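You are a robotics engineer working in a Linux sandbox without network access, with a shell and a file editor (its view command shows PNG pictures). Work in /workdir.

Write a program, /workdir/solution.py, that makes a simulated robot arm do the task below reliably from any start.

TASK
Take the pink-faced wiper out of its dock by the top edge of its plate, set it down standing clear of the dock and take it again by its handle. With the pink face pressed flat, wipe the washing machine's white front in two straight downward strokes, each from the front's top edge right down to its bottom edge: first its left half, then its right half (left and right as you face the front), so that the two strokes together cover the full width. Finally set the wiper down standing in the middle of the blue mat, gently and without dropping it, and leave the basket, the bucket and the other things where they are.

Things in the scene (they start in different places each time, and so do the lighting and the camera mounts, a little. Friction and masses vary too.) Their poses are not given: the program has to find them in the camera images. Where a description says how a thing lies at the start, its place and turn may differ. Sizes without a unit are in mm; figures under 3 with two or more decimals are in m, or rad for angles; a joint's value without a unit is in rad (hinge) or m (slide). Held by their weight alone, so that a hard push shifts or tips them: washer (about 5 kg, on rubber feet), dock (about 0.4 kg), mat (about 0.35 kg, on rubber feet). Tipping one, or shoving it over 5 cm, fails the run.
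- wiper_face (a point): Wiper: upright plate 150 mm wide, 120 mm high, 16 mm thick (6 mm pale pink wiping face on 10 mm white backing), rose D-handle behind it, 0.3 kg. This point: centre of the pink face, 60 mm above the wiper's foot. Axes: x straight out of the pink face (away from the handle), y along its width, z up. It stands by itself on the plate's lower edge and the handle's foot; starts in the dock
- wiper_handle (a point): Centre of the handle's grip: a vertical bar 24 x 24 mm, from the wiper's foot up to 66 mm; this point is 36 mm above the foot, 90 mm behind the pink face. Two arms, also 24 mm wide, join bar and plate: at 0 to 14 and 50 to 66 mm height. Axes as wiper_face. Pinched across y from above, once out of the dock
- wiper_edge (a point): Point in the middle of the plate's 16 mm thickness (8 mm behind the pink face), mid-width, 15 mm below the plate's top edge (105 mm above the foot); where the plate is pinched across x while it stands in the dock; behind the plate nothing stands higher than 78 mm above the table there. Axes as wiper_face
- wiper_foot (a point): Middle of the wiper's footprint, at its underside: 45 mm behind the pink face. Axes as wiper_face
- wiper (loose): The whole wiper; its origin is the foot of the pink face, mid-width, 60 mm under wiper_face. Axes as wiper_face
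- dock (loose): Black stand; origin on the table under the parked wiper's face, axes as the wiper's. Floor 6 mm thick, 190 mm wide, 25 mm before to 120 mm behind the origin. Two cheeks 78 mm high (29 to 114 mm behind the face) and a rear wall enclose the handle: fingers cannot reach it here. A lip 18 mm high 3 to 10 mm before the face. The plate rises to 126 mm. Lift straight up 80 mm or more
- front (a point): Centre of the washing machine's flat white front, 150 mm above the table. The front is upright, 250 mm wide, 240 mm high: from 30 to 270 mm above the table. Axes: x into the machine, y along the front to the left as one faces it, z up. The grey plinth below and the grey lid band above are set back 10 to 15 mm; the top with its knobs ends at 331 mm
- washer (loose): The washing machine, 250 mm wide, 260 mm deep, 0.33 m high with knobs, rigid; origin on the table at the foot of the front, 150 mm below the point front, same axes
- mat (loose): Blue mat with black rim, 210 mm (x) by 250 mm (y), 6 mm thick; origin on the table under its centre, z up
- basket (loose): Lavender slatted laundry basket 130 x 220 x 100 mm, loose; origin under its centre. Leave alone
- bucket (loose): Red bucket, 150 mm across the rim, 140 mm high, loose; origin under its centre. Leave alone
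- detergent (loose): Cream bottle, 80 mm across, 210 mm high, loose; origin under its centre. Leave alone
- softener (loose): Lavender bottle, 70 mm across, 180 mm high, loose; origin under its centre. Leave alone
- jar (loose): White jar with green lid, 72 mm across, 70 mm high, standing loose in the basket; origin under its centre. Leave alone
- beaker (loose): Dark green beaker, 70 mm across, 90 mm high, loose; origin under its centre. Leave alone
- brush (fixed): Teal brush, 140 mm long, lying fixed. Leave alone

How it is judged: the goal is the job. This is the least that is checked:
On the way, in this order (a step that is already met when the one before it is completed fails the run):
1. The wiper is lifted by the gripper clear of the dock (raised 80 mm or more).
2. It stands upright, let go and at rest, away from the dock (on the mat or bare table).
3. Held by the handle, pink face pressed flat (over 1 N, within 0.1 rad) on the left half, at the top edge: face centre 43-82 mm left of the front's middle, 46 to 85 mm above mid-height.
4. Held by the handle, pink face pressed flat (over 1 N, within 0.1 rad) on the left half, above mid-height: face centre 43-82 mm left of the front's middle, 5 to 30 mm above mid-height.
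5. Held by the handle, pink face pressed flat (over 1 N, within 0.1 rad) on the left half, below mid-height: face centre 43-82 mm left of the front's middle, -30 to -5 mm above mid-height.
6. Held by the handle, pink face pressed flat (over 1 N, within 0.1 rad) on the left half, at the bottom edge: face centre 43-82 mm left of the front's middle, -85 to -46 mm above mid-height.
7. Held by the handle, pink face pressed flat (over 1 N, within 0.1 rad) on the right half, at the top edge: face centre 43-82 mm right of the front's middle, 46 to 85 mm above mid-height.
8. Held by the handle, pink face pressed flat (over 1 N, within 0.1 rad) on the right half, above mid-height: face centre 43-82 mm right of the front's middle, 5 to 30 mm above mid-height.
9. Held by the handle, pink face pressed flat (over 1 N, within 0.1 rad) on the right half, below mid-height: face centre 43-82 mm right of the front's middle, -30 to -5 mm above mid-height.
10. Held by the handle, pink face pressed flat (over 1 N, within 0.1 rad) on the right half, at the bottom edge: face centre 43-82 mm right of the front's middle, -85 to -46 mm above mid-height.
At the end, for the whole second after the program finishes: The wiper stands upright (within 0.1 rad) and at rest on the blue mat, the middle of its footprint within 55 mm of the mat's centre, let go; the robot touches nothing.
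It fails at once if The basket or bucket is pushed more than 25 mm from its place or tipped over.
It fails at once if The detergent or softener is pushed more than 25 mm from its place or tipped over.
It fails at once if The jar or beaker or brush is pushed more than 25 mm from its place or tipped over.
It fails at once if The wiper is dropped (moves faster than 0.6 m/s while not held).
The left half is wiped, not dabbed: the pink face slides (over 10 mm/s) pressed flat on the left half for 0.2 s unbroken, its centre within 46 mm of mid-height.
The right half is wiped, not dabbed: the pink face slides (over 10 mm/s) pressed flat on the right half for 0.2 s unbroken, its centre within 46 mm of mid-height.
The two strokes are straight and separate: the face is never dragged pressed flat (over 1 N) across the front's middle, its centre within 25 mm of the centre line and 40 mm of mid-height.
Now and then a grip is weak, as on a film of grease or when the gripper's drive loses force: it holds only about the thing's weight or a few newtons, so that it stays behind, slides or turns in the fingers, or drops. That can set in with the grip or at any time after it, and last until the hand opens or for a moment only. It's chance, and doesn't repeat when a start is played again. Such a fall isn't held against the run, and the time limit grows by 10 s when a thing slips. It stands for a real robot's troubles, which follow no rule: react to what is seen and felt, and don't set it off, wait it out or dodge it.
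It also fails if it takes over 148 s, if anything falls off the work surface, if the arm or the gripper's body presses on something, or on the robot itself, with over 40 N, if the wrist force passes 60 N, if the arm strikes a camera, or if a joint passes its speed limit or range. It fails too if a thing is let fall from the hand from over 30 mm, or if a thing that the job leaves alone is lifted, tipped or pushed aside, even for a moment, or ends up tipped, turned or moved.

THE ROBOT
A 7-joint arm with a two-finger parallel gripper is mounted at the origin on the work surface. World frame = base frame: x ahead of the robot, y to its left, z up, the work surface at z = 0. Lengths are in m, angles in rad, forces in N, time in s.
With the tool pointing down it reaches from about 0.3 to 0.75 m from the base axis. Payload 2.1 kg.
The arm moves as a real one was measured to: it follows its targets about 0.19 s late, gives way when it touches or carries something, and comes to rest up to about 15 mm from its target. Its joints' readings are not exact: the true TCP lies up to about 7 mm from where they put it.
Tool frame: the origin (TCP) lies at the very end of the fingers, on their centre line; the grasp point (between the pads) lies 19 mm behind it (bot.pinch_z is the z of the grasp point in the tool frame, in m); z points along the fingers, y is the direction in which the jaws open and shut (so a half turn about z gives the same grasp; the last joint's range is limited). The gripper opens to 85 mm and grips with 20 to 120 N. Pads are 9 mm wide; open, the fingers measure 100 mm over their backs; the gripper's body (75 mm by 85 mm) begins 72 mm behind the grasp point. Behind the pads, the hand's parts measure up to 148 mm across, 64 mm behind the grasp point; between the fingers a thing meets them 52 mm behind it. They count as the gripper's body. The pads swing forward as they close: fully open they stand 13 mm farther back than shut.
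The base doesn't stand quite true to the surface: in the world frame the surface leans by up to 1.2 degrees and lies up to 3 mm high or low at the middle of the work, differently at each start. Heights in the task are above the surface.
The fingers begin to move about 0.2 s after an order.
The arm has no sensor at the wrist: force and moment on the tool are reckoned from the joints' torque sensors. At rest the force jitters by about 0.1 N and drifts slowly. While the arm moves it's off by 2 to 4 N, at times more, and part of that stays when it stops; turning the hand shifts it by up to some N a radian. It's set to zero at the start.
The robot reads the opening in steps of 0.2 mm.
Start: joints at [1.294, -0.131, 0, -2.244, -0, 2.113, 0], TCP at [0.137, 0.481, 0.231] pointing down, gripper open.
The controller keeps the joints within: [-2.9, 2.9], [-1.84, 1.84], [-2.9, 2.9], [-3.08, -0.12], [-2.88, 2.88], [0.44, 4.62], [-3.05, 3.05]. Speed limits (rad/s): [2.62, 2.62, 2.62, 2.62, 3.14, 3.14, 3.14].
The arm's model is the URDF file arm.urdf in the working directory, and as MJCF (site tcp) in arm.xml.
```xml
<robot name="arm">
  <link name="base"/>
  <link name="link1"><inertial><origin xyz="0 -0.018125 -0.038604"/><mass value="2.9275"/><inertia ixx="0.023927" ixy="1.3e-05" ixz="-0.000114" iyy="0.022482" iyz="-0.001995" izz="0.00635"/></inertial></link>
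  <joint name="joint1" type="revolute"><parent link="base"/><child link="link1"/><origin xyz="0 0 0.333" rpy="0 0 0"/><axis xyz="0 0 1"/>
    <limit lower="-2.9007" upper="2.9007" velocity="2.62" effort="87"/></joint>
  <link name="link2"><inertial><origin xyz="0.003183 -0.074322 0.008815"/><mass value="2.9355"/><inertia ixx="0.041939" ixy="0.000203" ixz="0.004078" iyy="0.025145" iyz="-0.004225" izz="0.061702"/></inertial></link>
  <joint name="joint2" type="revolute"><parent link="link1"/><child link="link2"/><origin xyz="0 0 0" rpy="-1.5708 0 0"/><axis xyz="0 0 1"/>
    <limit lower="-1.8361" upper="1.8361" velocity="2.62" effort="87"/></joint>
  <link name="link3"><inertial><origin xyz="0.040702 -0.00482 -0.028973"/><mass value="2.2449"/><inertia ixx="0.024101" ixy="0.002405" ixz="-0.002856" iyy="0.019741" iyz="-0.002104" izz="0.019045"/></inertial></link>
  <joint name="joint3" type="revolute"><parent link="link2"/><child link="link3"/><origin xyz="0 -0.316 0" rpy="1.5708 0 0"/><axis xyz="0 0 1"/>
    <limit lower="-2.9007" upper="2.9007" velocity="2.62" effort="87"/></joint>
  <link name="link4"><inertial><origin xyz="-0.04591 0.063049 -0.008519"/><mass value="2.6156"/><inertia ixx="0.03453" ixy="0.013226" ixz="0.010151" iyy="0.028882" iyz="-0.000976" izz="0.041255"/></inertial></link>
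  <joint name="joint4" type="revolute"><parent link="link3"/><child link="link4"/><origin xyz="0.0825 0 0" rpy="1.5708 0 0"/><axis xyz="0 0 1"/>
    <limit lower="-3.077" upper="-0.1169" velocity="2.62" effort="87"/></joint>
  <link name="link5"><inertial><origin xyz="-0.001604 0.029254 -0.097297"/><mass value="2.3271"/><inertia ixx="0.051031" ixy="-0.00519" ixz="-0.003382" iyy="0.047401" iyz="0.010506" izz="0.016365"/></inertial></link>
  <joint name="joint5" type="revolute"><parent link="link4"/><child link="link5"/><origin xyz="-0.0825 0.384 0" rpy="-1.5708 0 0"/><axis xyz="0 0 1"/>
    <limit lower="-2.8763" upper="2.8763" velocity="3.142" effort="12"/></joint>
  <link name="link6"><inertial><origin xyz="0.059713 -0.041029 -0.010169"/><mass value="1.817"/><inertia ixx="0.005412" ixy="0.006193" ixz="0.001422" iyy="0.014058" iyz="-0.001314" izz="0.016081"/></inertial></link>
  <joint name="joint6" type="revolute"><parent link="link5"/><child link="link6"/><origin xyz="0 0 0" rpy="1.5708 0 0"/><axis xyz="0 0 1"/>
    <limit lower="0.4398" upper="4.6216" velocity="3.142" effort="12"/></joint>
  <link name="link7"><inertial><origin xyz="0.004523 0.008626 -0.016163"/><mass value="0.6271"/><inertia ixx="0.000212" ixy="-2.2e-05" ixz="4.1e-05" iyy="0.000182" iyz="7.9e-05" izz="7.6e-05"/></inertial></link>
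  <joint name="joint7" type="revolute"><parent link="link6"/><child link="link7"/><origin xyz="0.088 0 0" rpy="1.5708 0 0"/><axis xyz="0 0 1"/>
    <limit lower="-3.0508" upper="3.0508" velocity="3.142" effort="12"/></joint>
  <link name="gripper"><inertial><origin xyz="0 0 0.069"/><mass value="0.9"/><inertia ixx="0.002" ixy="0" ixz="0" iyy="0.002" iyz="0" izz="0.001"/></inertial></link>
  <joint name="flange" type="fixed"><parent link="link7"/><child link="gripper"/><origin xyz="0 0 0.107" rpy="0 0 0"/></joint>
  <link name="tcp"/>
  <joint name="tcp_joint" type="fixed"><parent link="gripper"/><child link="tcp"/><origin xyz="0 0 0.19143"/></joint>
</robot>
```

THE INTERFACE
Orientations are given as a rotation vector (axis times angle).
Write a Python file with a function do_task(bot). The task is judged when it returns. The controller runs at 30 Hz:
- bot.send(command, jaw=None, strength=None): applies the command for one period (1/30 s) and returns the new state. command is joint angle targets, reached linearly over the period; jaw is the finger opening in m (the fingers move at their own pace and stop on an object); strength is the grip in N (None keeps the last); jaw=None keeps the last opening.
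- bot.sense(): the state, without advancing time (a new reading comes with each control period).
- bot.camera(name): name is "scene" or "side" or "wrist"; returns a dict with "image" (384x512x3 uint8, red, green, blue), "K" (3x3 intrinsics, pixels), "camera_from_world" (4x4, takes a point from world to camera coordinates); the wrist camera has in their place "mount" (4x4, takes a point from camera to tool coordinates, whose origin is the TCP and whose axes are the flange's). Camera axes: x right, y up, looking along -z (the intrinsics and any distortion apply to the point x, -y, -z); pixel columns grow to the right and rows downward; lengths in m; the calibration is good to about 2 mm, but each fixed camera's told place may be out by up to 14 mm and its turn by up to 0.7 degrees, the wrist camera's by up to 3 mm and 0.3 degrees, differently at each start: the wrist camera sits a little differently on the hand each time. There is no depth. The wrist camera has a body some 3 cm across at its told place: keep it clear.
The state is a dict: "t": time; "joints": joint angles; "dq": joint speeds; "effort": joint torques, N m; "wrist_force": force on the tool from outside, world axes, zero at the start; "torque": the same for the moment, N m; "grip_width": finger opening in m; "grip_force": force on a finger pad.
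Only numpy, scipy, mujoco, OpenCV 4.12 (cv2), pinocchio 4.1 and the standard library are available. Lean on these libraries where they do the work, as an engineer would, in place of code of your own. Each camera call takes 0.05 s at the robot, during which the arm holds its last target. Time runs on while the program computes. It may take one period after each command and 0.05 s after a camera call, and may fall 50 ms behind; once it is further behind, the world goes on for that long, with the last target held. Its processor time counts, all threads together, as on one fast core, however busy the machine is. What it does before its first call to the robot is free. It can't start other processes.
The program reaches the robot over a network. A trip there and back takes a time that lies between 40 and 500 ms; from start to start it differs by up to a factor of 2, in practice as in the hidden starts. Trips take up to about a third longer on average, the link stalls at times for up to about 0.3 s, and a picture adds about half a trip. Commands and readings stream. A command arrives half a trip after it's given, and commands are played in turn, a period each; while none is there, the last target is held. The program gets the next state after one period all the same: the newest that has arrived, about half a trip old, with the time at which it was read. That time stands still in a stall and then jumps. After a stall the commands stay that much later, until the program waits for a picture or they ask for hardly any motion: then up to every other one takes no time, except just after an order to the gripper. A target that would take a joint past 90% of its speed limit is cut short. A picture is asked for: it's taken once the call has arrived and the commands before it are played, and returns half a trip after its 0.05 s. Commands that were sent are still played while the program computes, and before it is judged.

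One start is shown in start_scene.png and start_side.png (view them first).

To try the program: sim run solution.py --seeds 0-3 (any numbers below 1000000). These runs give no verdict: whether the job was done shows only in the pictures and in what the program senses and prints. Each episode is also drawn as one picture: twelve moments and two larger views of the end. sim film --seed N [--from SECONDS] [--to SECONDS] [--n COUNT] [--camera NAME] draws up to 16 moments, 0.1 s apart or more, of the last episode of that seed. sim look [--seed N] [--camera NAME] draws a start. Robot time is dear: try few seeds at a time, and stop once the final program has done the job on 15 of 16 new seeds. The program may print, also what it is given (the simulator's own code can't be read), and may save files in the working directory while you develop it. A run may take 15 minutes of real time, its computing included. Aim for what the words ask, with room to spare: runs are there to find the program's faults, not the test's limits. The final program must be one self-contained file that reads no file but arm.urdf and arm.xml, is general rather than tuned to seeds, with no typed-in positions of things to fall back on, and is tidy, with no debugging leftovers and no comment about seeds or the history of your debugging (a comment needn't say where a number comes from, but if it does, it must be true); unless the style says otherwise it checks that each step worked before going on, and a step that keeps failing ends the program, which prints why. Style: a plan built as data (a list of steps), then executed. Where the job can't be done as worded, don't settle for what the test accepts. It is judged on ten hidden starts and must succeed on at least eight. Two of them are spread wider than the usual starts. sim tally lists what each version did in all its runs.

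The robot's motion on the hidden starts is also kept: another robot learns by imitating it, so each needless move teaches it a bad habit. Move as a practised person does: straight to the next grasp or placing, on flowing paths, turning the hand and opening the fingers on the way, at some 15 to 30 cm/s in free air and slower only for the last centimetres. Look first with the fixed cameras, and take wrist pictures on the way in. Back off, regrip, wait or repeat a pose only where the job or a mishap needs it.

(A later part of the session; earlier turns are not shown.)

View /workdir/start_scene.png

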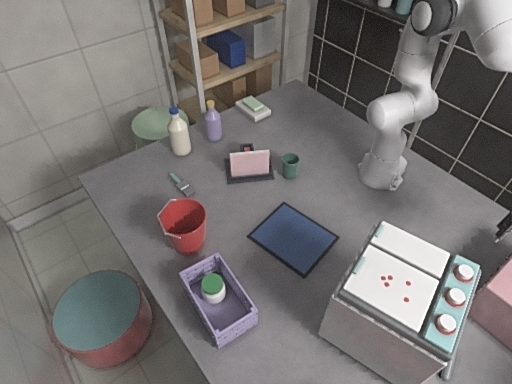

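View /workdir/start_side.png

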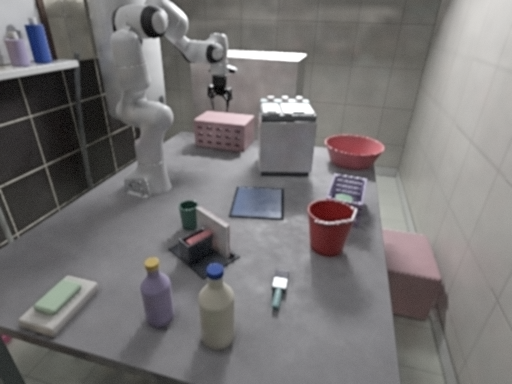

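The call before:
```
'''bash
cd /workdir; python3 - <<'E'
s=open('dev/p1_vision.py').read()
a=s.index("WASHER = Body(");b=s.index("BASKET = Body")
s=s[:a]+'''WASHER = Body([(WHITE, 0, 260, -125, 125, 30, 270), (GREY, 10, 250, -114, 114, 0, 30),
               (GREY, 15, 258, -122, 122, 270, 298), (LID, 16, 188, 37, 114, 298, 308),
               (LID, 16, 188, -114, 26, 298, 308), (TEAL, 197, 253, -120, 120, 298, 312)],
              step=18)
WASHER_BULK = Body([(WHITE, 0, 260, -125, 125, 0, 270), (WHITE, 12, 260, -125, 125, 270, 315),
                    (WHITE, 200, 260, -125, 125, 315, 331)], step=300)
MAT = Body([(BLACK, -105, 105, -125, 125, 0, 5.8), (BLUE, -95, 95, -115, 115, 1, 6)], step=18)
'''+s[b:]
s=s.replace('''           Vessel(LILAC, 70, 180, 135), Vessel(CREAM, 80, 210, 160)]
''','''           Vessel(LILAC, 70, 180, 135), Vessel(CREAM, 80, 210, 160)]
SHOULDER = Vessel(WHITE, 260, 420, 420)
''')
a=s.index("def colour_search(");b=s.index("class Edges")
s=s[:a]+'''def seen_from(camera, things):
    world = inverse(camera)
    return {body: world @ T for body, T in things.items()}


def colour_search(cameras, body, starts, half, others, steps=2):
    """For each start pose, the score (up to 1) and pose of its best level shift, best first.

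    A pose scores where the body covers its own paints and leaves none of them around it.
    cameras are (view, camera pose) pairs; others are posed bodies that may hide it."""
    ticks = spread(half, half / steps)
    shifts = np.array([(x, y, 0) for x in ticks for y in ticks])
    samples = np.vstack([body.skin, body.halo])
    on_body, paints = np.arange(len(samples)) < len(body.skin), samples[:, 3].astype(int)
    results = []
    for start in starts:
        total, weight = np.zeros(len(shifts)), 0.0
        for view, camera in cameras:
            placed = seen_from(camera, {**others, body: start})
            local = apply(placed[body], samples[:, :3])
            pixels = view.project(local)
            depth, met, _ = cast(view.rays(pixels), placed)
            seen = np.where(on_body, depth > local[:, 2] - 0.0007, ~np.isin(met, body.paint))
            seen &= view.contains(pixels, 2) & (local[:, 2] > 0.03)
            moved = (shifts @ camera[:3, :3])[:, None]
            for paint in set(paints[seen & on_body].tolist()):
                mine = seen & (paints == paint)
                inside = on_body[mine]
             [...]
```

```text
0 1.35 [-0.0005 -0.0001  0.0127  0.6252  0.2253  1.9274  0.5901 -0.1159  2.8264  0.4282 -0.2955  1.1005] 5 [0.0007    inf]
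    place [0.0001 0.    ] -0.30 0.17
    bottom gaps 0.04 0.051 0.168
    bottom gaps 0.035 0.055 0.086
    place [0.0001 0.    ] -0.30 0.17
1 1.09 [ 0.0004  0.0163  0.0037  0.4203  0.1561  1.456   0.5236 -0.0291  2.9237  0.4098 -0.3766  1.4238] 5 [0.012  0.1903]
    4.46s cpu 0.26 [(264, 230, 357), (334, -106, 339), (409, -387, 177)]
    2.73s cpu 0.06 [(409, -386, 212), (448, -257, 204), (489, -123, 175), (528, 6, 128)]
    place [ 0.     -0.0001] -0.00 0.18
    2.20s cpu 0.05 [(528, 5, 143), (524, -30, 152), (520, -66, 140), (516, -102, 109)]
    1.77s cpu 0.04 [(519, -67, 56), (462, -30, 96), (403, 8, 137), (346, 45, 176), (347, 61, 185)]
    bottom gaps 0.04 0.05 0.261
    1.62s cpu 0.04 [(345, 45, 46), (386, 40, 89), (429, 36, 133), (470, 31, 176), (472, 47, 184)]
    bottom gaps 0.04 0.052 0.136
    1.18s cpu 0.03 [(469, 31, 46), (486, -2, 51), (503, -35, 56), (519, -67, 61)]
    place [ 0.     -0.0001] -0.00 0.18
2 0.95 [-0.0003  0.0151 -0.0047  0.3943  0.2655  1.4986  0.4333 -0.0379  2.9249  0.6044 -0.2612  0.7756] 5 [inf inf]
    place [-0.     -0.0001] 0.00 0.17
    bottom gaps 0.04 0.053 0.34
    bottom gaps 0.04 0.055 0.265
    place [-0.     -0.0001] 0.00 0.17
3 1.10 [-0.0006 -0.0014 -0.0126  0.5173  0.1512  1.7465  0.5726 -0.0549  0.565   0.4374 -0.2764  0.8666] 5 [0.0005    inf]
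    place [-0.0001  0.    ] -0.00 0.16
    bottom gaps 0.04 0.049 0.181
    bottom gaps 0.04 0.051 0.065
    place [-0.0001  0.    ] -0.00 0.16
4 0.95 [ 0.0003  0.0001  0.0099  0.6227  0.1452  1.4949  0.606  -0.128   2.6753  0.3947 -0.2742  0.881 ] 5 [0.0003    inf]
    3.80s cpu 0.08 [(240, 254, 214), (348, -33, 199), (391, -280, 184)]
    2.31s cpu 0.06 [(391, -280, 219), (463, -218, 208), (537, -154, 177), (610, -91, 127)]
    place [ 0.0001 -0.    ] 0.00 0.17
    2.20s cpu 0.05 [(610, -91, 142), (607, -127, 151), (604, -164, 140), (602, -199, 110)]
    1.76s cpu 0.05 [(603, -166, 56), (587, -100, 95), (570, -32, 135), (553, 34, 174), (555, 50, 182)]
    bottom gaps 0.04 0.055 0.147
    1.62s cpu 0.04 [(552, 32, 44), (593, 30, 87), (636, 27, 131), (678, 25, 173), (679, 41, 181)]
    bottom gaps 0.019 0.061 0.022
    1.52s cpu 0.05 [(677, 23, 43), (652, -40, 49), (628, -104, 55), (603, -166, 61)]
    place [ 0.0001 -0.    ] 0.00 0.17
5 1.21 [ 0.0002  0.0106  0.0008  0.4761  0.2732  1.5962  0.4841  0.0442  0.3997  0.5658 -0.4108  0.762 ] 5 [0.0009    inf]
    place [ 0.     -0.0001] 0.00 0.18
    bottom gaps 0.04 0.054 0.31
    bottom gaps 0.04 0.058 0.214
    place [ 0.     -0.0001] 0.00 0.18
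6 1.18 [ 0.0004  0.0042  0.0012  0.5839  0.1095  1.6453  0.6064 -0.0735  0.4246  0.5618 -0.3536  1.0332] 5 [0.0001    inf]
    place [ 0. -0.] -0.00 0.17
    bottom gaps 0.04 0.05 0.136
    bottom gaps 0.015 0.054 0.041
    place [ 0. -0.] -0.00 0.17
7 1.20 [ 0.0003  0.0152 -0.008   0.5666  0.1497  1.5633  0.427  -0.0973  2.7666  0.4603 -0.3765  1.5216] 5 [0.0139 0.1829]
    place [-0.     -0.0001] 0.00 0.17
    bottom gaps 0.04 0.051 0.154
    bottom gaps 0.034 0.055 0.053
    place [-0.     -0.0001] 0.00 0.17
8 1.21 [-0.0003 -0.0057  0.0007  0.4568  0.1471  1.8406  0.5241 -0.0597  0.0697  0.5458 -0.3274  1.0727] 5 [0.0001    inf]
    place [0. 0.] 0.00 0.16
    bottom gaps 0.04 0.048 0.247
    bottom gaps 0.04 0.05 0.151
    place [0. 0.] 0.00 0.16
9 1.08 [-0.0005  0.0013  0.0103  0.5709  0.1461  1.8406  0.4806 -0.024   0.2531  0.5723 -0.2882  1.6115] 5 [0.0081 0.207 ]
    4.12s cpu 0.08 [(277, 224, 213), (428, -40, 197), (575, -296, 181)]
    2.42s cpu 0.03 [(574, -296, 216), (537, -196, 186), (499, -93, 156), (462, 7, 127)]
    place [ 0.0001 -0.    ] 0.30 0.16
    2.20s cpu 0.04 [(462, 7, 142), (481, -23, 151), (501, -54, 140), (520, -84, 109)]
    1.42s cpu 0.02 [(501, -56, 56), (515, -32, 95), (530, -7, 135), (543, 17, 174), (539, 33, 182)]
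    bottom gaps 0.04 0.049 0.115
    1.63s cpu 0.03 [(543, 16, 44), (567, 23, 90), (603, 33, 128), (664, 51, 173), (660, 66, 181)]
    bottom gaps -0.015 0.052 0.032
    1.53s cpu 0.03 [(663, 49, 43), (606, 13, 49), (548, -25, 55), (491, -61, 61)]
    place [ 0.0001 -0.    ] -0.00 0.16
10 0.89 [ 0.0003  0.0129  0.0071  0.515   0.1917  1.5191  0.6088 -0.1548  0.2766  0.526  -0.3827  1.5348] 5 [0.0115 0.192 ]
    place [ 0.     -0.0001] -0.00 0.18
    bottom gaps 0.04 0.052 0.217
    bottom gaps 0.04 0.056 0.093
    place [ 0.     -0.0001] -0.00 0.18
11 1.07 [-0.0001 -0.0066 -0.0034  0.4568  0.0912  1.4728  0.578  -0.0959  0.4201  0.5331 -0.4503  0.8478] 5 [0.0001    inf]
    place [-0.  0.] -0.00 0.17
    bottom gaps 0.04 0.049 0.187
    bottom gaps 0.04 0.051 0.161
    place [-0.  0.] -0.00 0.17
```

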